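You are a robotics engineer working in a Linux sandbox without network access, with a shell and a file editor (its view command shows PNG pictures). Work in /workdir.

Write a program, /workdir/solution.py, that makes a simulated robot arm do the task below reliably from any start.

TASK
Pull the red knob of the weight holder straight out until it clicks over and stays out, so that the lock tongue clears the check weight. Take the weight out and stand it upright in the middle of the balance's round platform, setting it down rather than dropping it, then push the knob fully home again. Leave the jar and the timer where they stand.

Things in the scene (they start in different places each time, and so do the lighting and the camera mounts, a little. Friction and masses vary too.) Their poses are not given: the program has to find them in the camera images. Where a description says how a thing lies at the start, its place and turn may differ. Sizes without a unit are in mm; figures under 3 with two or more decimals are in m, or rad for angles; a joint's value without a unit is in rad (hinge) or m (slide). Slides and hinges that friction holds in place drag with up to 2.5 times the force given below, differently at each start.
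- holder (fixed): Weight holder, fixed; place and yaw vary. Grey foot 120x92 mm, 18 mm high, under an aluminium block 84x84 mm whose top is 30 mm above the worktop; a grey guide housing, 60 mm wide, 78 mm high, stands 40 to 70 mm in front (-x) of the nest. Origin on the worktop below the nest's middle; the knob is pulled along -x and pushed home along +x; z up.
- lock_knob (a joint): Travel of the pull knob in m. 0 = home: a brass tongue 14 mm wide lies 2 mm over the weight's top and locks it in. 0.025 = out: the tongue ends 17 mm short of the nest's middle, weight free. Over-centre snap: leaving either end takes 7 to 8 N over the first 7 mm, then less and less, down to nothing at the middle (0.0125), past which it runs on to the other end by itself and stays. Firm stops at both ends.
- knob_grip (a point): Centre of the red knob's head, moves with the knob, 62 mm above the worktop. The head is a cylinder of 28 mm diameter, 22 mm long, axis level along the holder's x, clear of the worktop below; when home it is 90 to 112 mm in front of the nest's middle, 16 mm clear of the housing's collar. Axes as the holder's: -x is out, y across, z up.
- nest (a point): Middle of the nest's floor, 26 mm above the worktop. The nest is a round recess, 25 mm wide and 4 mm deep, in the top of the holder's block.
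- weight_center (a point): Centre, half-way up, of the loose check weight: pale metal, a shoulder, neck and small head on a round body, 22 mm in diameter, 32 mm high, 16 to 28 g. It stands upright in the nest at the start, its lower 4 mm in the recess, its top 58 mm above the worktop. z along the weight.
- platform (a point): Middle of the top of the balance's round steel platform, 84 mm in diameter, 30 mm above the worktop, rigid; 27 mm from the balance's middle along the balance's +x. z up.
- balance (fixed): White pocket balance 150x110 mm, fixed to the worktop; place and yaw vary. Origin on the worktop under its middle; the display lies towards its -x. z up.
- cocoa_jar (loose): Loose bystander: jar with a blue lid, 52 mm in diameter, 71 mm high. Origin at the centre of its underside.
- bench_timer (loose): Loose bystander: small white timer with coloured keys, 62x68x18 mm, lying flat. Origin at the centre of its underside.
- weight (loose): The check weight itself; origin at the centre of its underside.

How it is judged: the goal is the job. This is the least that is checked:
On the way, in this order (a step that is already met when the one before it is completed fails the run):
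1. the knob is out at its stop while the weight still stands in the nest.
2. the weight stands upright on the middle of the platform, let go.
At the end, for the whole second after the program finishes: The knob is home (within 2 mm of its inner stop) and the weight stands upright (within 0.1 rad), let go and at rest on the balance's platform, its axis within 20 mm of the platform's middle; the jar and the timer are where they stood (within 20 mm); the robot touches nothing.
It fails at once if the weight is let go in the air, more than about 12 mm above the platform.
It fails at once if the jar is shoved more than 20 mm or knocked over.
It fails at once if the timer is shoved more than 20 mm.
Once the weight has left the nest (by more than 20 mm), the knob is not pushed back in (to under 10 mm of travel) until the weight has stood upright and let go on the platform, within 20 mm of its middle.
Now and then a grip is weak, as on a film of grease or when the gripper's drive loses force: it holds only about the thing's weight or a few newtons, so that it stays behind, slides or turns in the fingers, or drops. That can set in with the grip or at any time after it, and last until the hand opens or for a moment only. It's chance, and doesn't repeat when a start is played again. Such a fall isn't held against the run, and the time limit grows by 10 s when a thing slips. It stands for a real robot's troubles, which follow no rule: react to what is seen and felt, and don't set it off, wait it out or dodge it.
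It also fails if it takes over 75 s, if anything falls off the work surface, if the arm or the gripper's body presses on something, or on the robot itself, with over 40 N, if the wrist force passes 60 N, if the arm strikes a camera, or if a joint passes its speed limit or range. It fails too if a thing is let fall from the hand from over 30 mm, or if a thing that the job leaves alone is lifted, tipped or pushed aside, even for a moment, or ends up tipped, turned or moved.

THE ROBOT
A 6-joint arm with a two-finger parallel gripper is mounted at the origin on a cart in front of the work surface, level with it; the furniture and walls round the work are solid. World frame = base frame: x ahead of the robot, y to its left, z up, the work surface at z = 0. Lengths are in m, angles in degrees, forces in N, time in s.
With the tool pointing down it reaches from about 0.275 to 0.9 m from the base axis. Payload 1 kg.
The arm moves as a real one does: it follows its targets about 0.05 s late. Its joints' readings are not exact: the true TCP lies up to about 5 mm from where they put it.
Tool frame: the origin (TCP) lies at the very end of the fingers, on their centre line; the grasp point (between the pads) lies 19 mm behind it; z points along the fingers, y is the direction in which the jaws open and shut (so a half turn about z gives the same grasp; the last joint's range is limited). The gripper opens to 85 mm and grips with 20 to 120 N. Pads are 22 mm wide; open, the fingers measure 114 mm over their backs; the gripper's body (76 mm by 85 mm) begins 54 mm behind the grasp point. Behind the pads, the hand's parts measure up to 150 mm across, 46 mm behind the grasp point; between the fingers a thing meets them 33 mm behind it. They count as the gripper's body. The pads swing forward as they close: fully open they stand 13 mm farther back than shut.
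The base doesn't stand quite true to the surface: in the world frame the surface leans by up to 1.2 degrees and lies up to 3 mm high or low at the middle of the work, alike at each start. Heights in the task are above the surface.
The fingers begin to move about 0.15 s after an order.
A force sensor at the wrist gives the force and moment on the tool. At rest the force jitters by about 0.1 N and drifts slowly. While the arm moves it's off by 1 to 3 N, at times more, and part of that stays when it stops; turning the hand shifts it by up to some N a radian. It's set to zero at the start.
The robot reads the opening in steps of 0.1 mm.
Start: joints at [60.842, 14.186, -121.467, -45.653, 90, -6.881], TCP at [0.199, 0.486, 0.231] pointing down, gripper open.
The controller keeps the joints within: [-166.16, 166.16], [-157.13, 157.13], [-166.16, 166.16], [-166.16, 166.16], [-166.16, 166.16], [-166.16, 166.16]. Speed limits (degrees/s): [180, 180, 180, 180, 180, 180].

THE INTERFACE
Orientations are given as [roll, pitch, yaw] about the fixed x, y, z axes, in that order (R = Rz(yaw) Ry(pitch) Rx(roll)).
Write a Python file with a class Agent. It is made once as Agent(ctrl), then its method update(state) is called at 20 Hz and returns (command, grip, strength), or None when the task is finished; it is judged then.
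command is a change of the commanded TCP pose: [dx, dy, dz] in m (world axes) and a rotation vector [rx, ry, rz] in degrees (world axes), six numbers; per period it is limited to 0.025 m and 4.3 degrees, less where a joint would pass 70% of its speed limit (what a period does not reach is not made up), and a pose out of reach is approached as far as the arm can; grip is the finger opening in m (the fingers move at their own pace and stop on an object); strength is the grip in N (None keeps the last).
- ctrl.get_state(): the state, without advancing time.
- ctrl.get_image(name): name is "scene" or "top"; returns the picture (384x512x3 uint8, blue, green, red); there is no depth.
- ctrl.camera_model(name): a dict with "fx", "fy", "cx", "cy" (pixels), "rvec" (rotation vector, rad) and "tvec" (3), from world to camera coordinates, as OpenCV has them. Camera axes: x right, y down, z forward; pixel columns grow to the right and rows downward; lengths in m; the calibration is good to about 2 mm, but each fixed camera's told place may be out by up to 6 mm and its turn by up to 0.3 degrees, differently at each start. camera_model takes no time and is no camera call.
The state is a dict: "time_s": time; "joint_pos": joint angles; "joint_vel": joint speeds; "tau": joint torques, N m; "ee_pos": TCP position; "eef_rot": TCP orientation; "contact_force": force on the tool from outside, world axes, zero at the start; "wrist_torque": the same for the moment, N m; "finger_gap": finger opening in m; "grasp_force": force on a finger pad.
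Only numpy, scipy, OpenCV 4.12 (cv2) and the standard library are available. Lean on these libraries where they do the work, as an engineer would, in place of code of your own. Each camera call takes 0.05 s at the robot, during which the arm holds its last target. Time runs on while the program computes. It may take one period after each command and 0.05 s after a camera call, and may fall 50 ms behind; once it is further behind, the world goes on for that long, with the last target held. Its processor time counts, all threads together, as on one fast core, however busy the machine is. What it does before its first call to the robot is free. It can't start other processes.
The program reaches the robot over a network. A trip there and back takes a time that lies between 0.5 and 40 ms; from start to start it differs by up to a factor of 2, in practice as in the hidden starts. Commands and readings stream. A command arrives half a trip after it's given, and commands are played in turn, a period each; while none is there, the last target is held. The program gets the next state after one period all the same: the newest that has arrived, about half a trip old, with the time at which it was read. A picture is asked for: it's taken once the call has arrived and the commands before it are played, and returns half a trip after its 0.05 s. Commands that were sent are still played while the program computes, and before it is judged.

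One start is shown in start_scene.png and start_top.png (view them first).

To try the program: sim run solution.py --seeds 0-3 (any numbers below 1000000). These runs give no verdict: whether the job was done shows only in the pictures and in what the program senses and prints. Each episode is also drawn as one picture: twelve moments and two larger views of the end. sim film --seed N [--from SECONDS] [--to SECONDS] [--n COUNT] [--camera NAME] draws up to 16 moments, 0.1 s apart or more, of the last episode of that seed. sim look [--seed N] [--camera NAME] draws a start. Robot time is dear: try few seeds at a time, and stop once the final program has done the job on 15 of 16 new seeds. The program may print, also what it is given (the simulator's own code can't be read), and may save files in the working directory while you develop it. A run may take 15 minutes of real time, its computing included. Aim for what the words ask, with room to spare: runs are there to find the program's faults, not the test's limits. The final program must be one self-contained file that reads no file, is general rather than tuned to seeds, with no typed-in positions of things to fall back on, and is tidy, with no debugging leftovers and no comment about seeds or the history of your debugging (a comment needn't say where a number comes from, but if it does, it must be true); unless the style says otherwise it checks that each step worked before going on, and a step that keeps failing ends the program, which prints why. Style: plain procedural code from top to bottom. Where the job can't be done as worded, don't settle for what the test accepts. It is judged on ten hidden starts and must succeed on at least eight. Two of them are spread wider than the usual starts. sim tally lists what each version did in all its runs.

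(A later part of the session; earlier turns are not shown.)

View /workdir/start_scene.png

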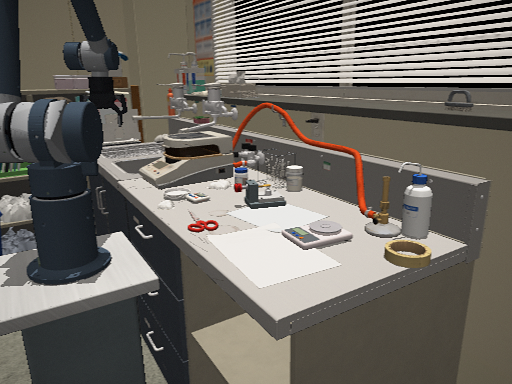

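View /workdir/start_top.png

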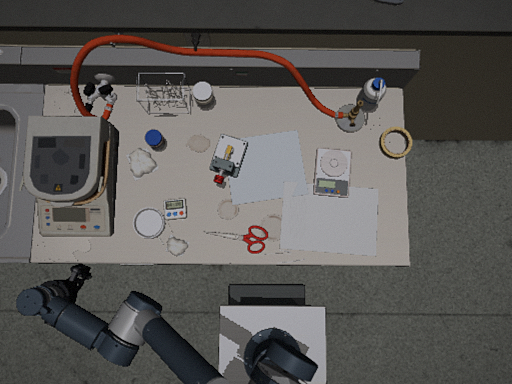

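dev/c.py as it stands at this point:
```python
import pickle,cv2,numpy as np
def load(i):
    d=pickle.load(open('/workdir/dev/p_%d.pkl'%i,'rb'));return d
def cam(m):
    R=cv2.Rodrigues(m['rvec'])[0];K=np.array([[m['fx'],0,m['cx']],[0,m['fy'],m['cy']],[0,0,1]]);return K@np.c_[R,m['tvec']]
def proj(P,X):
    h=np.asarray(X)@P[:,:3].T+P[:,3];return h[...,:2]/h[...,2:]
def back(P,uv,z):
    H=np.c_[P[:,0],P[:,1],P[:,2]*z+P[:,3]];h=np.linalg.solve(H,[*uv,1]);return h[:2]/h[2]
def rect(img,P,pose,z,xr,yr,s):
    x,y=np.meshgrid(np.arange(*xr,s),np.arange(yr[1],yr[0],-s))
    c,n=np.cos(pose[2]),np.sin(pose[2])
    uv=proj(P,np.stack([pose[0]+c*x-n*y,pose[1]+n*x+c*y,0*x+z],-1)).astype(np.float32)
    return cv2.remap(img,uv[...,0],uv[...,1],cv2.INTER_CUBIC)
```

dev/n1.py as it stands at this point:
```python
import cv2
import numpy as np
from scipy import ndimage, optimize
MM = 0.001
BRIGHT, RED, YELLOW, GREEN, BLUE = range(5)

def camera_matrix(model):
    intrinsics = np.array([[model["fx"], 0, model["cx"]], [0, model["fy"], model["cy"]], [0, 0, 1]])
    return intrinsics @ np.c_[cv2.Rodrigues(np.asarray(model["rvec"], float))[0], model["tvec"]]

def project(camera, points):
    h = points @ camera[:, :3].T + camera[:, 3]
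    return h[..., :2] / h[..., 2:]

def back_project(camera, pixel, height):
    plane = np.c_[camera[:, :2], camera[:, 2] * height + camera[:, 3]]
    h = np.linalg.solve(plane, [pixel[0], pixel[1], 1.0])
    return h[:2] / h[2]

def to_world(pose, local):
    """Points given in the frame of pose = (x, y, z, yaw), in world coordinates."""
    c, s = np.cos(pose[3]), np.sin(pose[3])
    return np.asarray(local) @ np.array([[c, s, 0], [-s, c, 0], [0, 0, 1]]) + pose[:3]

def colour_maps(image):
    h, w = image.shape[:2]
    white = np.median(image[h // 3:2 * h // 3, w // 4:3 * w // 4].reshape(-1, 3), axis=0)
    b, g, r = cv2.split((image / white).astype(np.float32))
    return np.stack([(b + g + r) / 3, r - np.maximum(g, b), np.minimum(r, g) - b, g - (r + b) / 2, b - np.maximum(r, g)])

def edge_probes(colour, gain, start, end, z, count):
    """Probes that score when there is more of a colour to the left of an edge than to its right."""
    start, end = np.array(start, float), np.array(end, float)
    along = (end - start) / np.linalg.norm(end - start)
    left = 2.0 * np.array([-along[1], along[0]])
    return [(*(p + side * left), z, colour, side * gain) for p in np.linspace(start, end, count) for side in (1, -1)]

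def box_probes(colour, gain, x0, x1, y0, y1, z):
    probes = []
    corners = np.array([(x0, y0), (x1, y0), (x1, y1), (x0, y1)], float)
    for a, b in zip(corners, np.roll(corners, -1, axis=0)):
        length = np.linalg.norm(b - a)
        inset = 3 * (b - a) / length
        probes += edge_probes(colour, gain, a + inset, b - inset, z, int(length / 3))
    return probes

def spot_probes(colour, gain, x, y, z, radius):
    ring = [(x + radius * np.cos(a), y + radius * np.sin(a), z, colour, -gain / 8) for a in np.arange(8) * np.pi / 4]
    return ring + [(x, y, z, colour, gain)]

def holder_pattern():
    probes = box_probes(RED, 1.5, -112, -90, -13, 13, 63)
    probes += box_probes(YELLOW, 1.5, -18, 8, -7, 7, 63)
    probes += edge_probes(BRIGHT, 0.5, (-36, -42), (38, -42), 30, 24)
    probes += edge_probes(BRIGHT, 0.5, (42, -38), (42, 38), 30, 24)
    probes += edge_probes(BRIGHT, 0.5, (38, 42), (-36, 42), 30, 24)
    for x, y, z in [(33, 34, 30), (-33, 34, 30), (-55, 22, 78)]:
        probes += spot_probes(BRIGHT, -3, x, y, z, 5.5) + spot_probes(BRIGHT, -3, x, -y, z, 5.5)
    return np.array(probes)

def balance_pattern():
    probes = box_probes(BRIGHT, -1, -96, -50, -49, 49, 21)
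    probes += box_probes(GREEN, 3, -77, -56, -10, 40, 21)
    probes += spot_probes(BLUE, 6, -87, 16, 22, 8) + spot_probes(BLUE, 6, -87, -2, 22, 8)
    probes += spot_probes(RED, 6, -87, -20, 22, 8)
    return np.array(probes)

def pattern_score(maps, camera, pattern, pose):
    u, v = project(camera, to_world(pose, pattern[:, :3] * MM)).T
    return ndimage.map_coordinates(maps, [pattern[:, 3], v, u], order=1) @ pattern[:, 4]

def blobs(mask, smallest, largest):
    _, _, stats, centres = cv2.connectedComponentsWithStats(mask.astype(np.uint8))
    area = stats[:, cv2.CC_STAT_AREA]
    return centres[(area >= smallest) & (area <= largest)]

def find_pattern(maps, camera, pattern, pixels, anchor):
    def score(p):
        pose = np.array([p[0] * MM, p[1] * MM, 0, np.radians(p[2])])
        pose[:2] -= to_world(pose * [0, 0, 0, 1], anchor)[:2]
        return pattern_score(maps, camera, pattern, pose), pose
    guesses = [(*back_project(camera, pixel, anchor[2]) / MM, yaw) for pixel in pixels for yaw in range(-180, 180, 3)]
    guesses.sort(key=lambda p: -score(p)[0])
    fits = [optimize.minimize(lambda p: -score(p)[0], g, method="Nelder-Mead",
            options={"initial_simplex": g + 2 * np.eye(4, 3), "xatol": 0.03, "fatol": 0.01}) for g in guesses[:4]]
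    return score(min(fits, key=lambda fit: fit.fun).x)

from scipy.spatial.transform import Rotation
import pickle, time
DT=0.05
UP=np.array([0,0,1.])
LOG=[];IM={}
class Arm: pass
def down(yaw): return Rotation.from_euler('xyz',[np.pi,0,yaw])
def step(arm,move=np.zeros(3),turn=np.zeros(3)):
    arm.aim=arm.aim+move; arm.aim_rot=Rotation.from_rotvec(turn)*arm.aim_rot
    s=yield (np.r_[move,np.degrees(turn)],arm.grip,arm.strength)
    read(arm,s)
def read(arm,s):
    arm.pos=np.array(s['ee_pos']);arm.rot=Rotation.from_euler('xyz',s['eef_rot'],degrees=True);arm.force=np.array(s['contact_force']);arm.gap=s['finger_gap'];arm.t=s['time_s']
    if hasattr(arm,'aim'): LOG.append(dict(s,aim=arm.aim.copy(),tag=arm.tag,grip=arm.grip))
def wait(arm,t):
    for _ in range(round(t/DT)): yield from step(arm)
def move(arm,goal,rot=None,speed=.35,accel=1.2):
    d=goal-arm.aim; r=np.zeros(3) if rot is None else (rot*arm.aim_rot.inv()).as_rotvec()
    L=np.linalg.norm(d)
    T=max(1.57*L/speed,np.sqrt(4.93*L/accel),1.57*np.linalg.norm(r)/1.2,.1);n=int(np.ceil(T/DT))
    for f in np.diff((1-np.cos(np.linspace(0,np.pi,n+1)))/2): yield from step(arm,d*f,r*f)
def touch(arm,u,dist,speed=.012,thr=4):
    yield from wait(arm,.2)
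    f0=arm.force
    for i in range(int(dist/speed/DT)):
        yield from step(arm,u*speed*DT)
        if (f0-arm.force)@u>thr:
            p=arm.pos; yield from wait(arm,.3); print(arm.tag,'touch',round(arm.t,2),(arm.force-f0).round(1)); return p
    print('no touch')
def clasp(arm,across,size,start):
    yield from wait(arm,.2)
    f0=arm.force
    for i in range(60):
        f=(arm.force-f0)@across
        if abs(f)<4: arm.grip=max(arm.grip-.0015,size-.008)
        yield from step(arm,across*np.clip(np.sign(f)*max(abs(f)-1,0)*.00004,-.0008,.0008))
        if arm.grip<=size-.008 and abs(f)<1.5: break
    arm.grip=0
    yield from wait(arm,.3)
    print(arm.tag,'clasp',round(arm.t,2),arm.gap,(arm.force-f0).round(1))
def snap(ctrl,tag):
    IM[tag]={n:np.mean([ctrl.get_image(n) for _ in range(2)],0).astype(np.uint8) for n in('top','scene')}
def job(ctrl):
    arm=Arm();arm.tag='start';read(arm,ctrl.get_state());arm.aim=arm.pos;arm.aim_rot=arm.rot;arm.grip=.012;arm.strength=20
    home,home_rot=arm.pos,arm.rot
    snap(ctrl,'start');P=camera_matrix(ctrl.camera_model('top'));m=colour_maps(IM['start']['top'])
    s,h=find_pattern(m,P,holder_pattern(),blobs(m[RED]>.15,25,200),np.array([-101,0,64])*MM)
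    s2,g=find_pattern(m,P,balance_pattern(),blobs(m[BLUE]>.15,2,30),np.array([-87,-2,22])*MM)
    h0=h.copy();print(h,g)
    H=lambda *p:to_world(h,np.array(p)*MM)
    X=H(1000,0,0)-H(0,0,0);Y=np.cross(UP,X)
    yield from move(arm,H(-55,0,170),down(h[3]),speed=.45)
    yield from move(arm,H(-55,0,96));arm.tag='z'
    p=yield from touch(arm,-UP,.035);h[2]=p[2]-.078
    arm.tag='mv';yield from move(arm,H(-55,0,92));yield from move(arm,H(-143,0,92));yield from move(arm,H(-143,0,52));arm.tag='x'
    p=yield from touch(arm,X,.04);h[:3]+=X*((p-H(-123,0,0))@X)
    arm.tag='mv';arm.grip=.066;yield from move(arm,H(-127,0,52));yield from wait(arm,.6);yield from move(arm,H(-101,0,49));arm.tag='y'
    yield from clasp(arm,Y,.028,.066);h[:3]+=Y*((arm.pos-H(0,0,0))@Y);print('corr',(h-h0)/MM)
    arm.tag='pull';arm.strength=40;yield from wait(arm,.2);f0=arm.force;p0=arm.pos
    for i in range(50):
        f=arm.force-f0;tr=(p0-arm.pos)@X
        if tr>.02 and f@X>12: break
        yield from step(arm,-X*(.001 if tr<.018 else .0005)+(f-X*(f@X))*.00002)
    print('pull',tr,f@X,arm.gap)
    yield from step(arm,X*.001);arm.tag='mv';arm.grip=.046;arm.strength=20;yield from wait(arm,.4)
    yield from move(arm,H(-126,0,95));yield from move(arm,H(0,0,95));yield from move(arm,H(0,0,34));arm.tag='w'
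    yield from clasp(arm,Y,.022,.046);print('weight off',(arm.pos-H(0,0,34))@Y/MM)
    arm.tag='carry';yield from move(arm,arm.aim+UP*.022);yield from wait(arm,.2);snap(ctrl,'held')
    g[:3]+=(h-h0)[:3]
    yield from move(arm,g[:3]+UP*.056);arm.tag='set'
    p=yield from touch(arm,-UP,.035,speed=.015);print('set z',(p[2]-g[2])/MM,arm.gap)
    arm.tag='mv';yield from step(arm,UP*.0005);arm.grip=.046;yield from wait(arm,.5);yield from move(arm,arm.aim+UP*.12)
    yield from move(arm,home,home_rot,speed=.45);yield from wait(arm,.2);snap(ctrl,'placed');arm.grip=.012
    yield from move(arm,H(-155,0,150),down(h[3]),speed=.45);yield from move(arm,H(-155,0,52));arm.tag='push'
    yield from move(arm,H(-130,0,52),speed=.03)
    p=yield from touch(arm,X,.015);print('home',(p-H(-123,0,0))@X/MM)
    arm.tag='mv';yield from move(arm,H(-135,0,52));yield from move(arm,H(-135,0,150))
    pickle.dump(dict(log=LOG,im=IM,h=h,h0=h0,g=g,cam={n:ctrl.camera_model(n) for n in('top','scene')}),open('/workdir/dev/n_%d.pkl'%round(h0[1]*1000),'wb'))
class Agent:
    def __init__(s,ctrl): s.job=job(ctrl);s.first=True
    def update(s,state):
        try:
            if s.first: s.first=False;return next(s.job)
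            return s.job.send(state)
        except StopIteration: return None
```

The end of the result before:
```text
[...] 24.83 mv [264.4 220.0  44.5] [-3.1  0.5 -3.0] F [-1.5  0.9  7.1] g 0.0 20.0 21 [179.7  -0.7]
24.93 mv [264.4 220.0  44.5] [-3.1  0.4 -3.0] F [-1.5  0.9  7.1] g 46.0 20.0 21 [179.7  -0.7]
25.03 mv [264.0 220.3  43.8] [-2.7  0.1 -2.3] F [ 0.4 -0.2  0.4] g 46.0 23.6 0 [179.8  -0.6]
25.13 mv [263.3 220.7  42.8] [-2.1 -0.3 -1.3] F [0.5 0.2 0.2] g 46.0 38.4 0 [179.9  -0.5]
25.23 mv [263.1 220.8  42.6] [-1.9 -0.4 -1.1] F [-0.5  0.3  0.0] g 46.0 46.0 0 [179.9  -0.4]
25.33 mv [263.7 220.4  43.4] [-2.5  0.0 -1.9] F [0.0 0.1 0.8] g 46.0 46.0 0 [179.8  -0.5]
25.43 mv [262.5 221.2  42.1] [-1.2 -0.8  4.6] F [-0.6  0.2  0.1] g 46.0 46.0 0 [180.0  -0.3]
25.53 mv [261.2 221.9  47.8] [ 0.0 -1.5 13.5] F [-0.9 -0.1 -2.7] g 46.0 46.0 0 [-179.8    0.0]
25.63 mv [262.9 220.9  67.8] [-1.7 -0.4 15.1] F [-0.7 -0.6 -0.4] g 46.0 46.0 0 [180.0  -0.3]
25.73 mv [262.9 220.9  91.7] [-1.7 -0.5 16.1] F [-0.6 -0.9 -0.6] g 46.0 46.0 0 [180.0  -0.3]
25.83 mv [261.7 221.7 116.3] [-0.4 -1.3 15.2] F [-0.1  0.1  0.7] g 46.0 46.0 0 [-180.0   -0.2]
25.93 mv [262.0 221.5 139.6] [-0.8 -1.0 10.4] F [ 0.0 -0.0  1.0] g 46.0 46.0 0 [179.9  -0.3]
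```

```bash
cd /workdir; cat > dev/v.py <<'E'
import sys;sys.path.insert(0,'dev')
from c import *
rows=[]
for f in sys.argv[1:]:
    d=pickle.load(open(f,'rb'))
    for n in ('top','scene'):
        P=cam(d['cam'][n]);r=[]
        for tag,p in (('held',d['h'][:3]+[0,0,.06]),('placed',d['h'][:3]+[0,0,.04]),('placed',d['g'][:3]+[0,0,.04])):
            u,v=proj(P,p).astype(int);a=d['im'][tag][n];b=d['im']['start'][n]
            r.append(a[v-22:v+22,u-22:u+22])
        r.append(np.clip(128+3*(a.astype(int)-b),0,255).astype(np.uint8)[v-22:v+22,u-22:u+22])
        rows.append(cv2.resize(np.hstack(r),None,fx=8,fy=8,interpolation=cv2.INTER_NEAREST))
cv2.imwrite('dev/z.png',np.vstack(rows))
cv2.imwrite('dev/z2.png',np.vstack([np.hstack([np.clip(128+4*(d['im']['placed'][n].astype(int)-d['im']['start'][n]),0,255).astype(np.uint8) for n in ('top','scene')]) for d in [pickle.load(open(f,'rb')) for f in sys.argv[1:]]]))
E
python3 dev/v.py dev/n_*.pkl
```

View /workdir/dev/z.png

View /workdir/dev/z2.png

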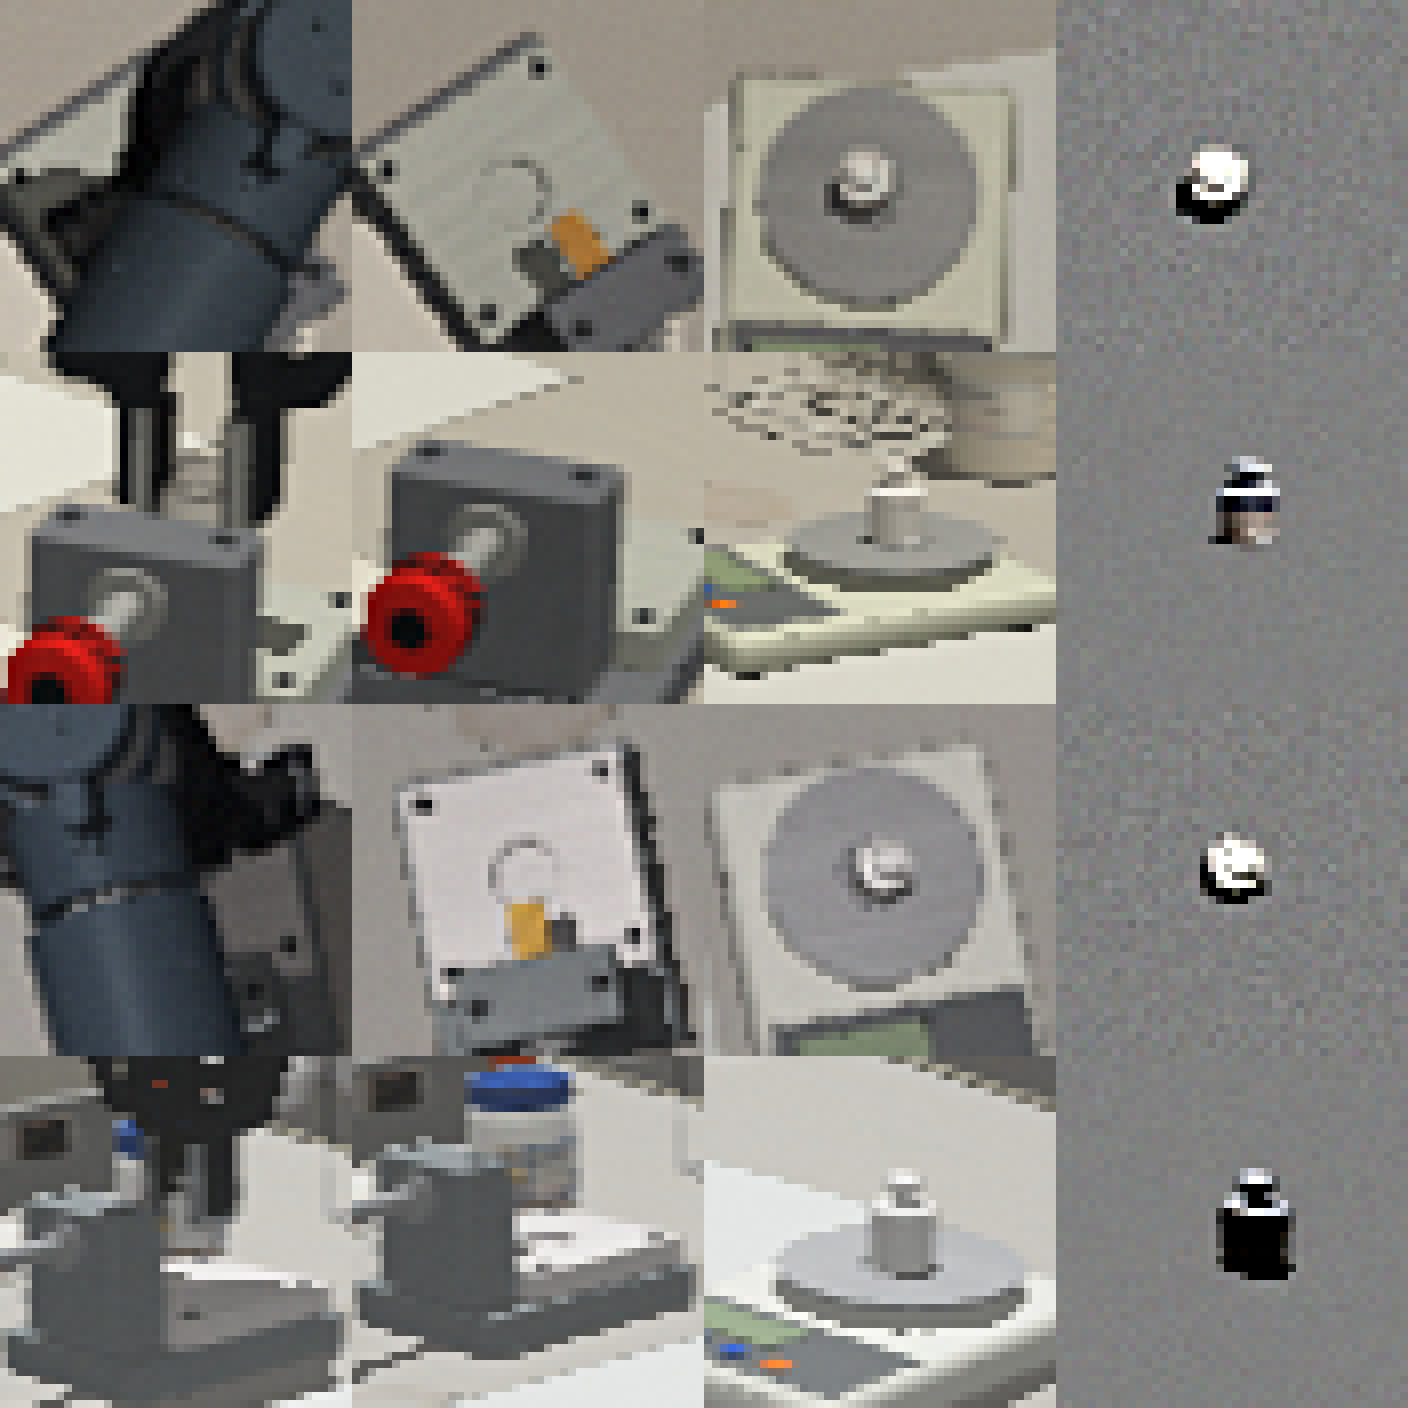

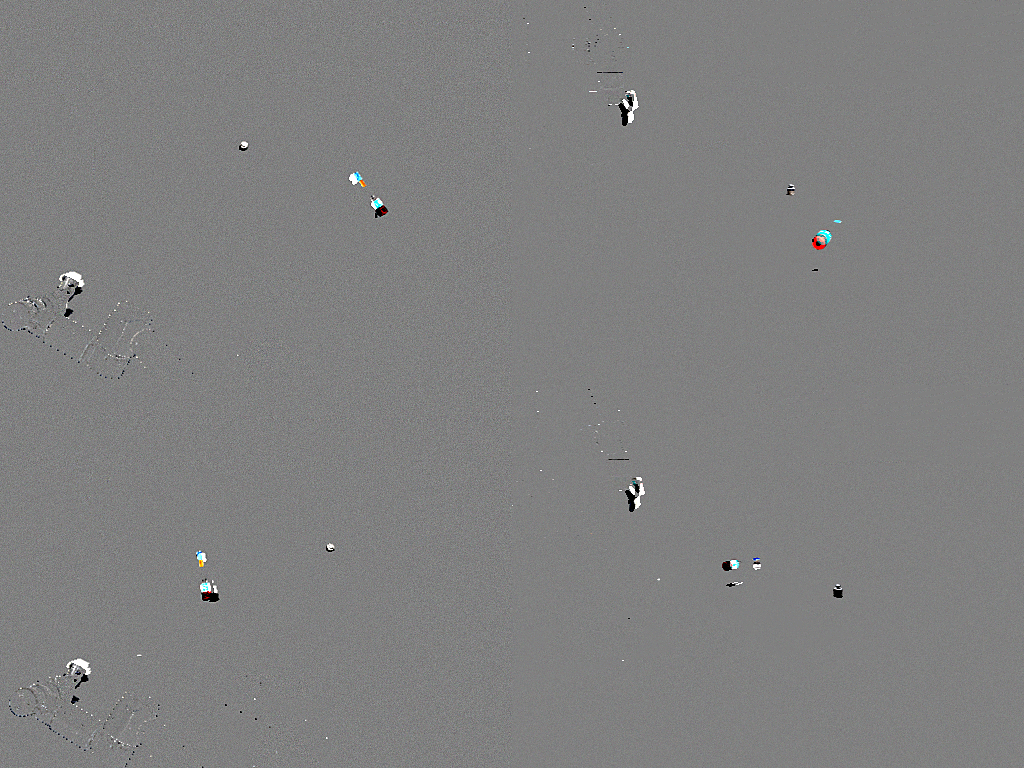

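```bash
cd /workdir; cat > dev/k.py <<'E'
import pickle,glob,numpy as np
from scipy.optimize import least_squares
L=sum([pickle.load(open(f,'rb'))['log'] for f in glob.glob('dev/n_*.pkl')],[])
q=np.radians([l['joint_pos'] for l in L]);p=np.array([l['ee_pos'] for l in L])
r=p[:,0]*np.cos(q[:,0])+p[:,1]*np.sin(q[:,0]);t=-p[:,0]*np.sin(q[:,0])+p[:,1]*np.cos(q[:,0])
print('t',t.mean(),t.std());print(np.degrees(q[::90]).round(1),p[::90].round(3))
for s in(1,-1):
  A=np.c_[np.sin(q[:,1]),np.sin(q[:,1]+s*q[:,2]),np.ones(len(q))];print(s,np.linalg.lstsq(A,r,rcond=None)[:2])
  A=np.c_[np.cos(q[:,1]),np.cos(q[:,1]+s*q[:,2]),np.ones(len(q))];print(s,np.linalg.lstsq(A,p[:,2],rcond=None)[:2])
E
python3 dev/k.py
python3 - <<'E'
s=open('dev/n1.py').read()
a=s.index("    yield from move(arm,H(-126,0,95))");b=s.index("    pickle.dump")
new='''    def look(tag):
        arm.grip=.046
        yield from move(arm,np.r_[arm.aim[:2],.13]);yield from move(arm,np.array([.28,.15,.15]),speed=.5);yield from wait(arm,.3);snap(ctrl,tag)
    yield from look('ref')
    yield from move(arm,H(0,0,110),speed=.5);yield from move(arm,H(0,0,34),accel=.6);arm.tag='w'
    yield from clasp(arm,Y,.022,.046);print('weight off',(arm.pos-H(0,0,34))@Y/MM)
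    arm.grip=.016;arm.tag='carry';yield from move(arm,arm.aim+UP*.024)
    g[:3]+=(h-h0)[:3]
    a=arm.aim;mv=move(arm,g[:3]+UP*.058,speed=.25);c=next(mv)
    try:
        while True:
            if np.linalg.norm(arm.aim-a)>.075: arm.grip=.03
            c=mv.send((yield c))
    except StopIteration: pass
    print('dropped',arm.t)
    yield from look('placed');yield from wait(arm,2);snap(ctrl,'later')
'''
open('dev/n2.py','w').write((s[:a]+new+s[b:]).replace('dev/n_','dev/d_'))
E
sim run dev/n2.py --seeds 5-6
```

```text
t 0.06335448787027137 0.0010506846059187807
[[  60.8   14.2 -121.5  -45.3   90.    -6.9]
 [ -37.2   36.5 -123.9  -70.6   90.3  -70.2]
 [ -45.1   42.4 -129.1  -81.6   90.3  -78.2]
 [ -42.3   43.3 -126.2  -80.    90.2  -75.3]
 [ -38.2   36.6 -123.3  -70.1   90.4  -71.2]
 [   0.3   46.4 -110.5  -67.2   90.2  -32.8]
 [  51.6   12.2 -126.8  -49.3   90.1  -11.2]
 [ -48.2   42.6 -129.   -81.5   90.3  -81.2]
 [  20.3   23.  -121.7  -54.9   90.     3. ]
 [  17.5   39.1 -136.2  -85.6   89.9    6. ]
 [  17.    41.6 -130.4  -82.3   89.5    5.5]
 [  16.9   34.  -128.   -72.3   89.9    5.3]
 [ -16.7   43.9 -115.2  -69.5   90.1  -28.1]
 [ -16.6   27.4 -119.5  -57.    90.1  -33.4]
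 [  17.6   40.4 -139.3  -90.2   89.9    6.1]] [[ 0.198  0.485  0.23 ]
 [ 0.473 -0.278  0.087]
 [ 0.409 -0.32   0.044]
 [ 0.437 -0.312  0.043]
 [ 0.471 -0.289  0.088]
 [ 0.618  0.067  0.048]
 [ 0.257  0.427  0.222]
 [ 0.391 -0.341  0.043]
 [ 0.486  0.247  0.178]
 [ 0.436  0.203  0.059]
 [ 0.469  0.207  0.049]
 [ 0.481  0.212  0.095]
 [ 0.587 -0.111  0.057]
 [ 0.555 -0.099  0.157]
 [ 0.417  0.198  0.051]]
1 (array([ 0.19128246, -0.03604164,  0.38455718]), array([2.45694069]))
1 (array([ 0.86343838,  0.09347852, -0.59736688]), array([0.1356996]))
-1 (array([0.41377461, 0.33333867, 0.18757659]), array([0.00105658]))
-1 (array([0.41499995, 0.33184362, 0.06672433]), array([0.0007224]))
seed 5: ran (31.22 s, 0.13 s of it while the program computed)
  peaks (forces smoothed over 0.04 s; joint_speed as a share of its limit): {'wrist_N': 19.11, 'joint_speed': 0.45}
  printed:
    [ 0.48969238 -0.22256676  0.         -0.04683255] [ 0.58813125  0.05627873  0.         -0.3684316 ]
    z touch 6.52 [-6.5  4.3 13. ]
    x touch 10.17 [-7.7  2.2  8.3]
    y clasp 14.12 0.027306 [-2.1 -1.2  7.3]
    corr [-0.24233743 -1.47310351 -7.98334601  0.        ]
    pull 0.025058194135147798 13.762187057521366 0.026568
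    w clasp 22.97 0.020172000000000002 [ 0.1 -0.1  0.3]
    weight off 1.1920104639228455
    dropped 25.2167
seed 6: ran (30.45 s, 0.15 s of it while the program computed)
  peaks (forces smoothed over 0.04 s; joint_speed as a share of its limit): {'wrist_N': 16.4, 'joint_speed': 0.43}
  printed:
    [ 0.55056083 -0.14274363  0.         -0.27921546] [0.69947581 0.04914116 0.         0.07544247]
    z touch 6.19 [-8.2  2.9 13.9]
    x touch 9.54 [-8.4  2.1  8.6]
    y clasp 13.79 0.027306 [-3.3  0.7  4.4]
    corr [-3.70273375  1.85781693 -6.51609642  0.        ]
    pull 0.02510551292360625 14.641571339927589 0.026691000000000003
    w clasp 22.39 0.020172000000000002 [ 0.2 -0.2  0.3]
    weight off 1.3632222972268864
    dropped 24.2917
seed 5 drawn, picture: /workdir/pics/film_12_5.png
seed 6 drawn, picture: /workdir/pics/film_12_6.png
2 run
```

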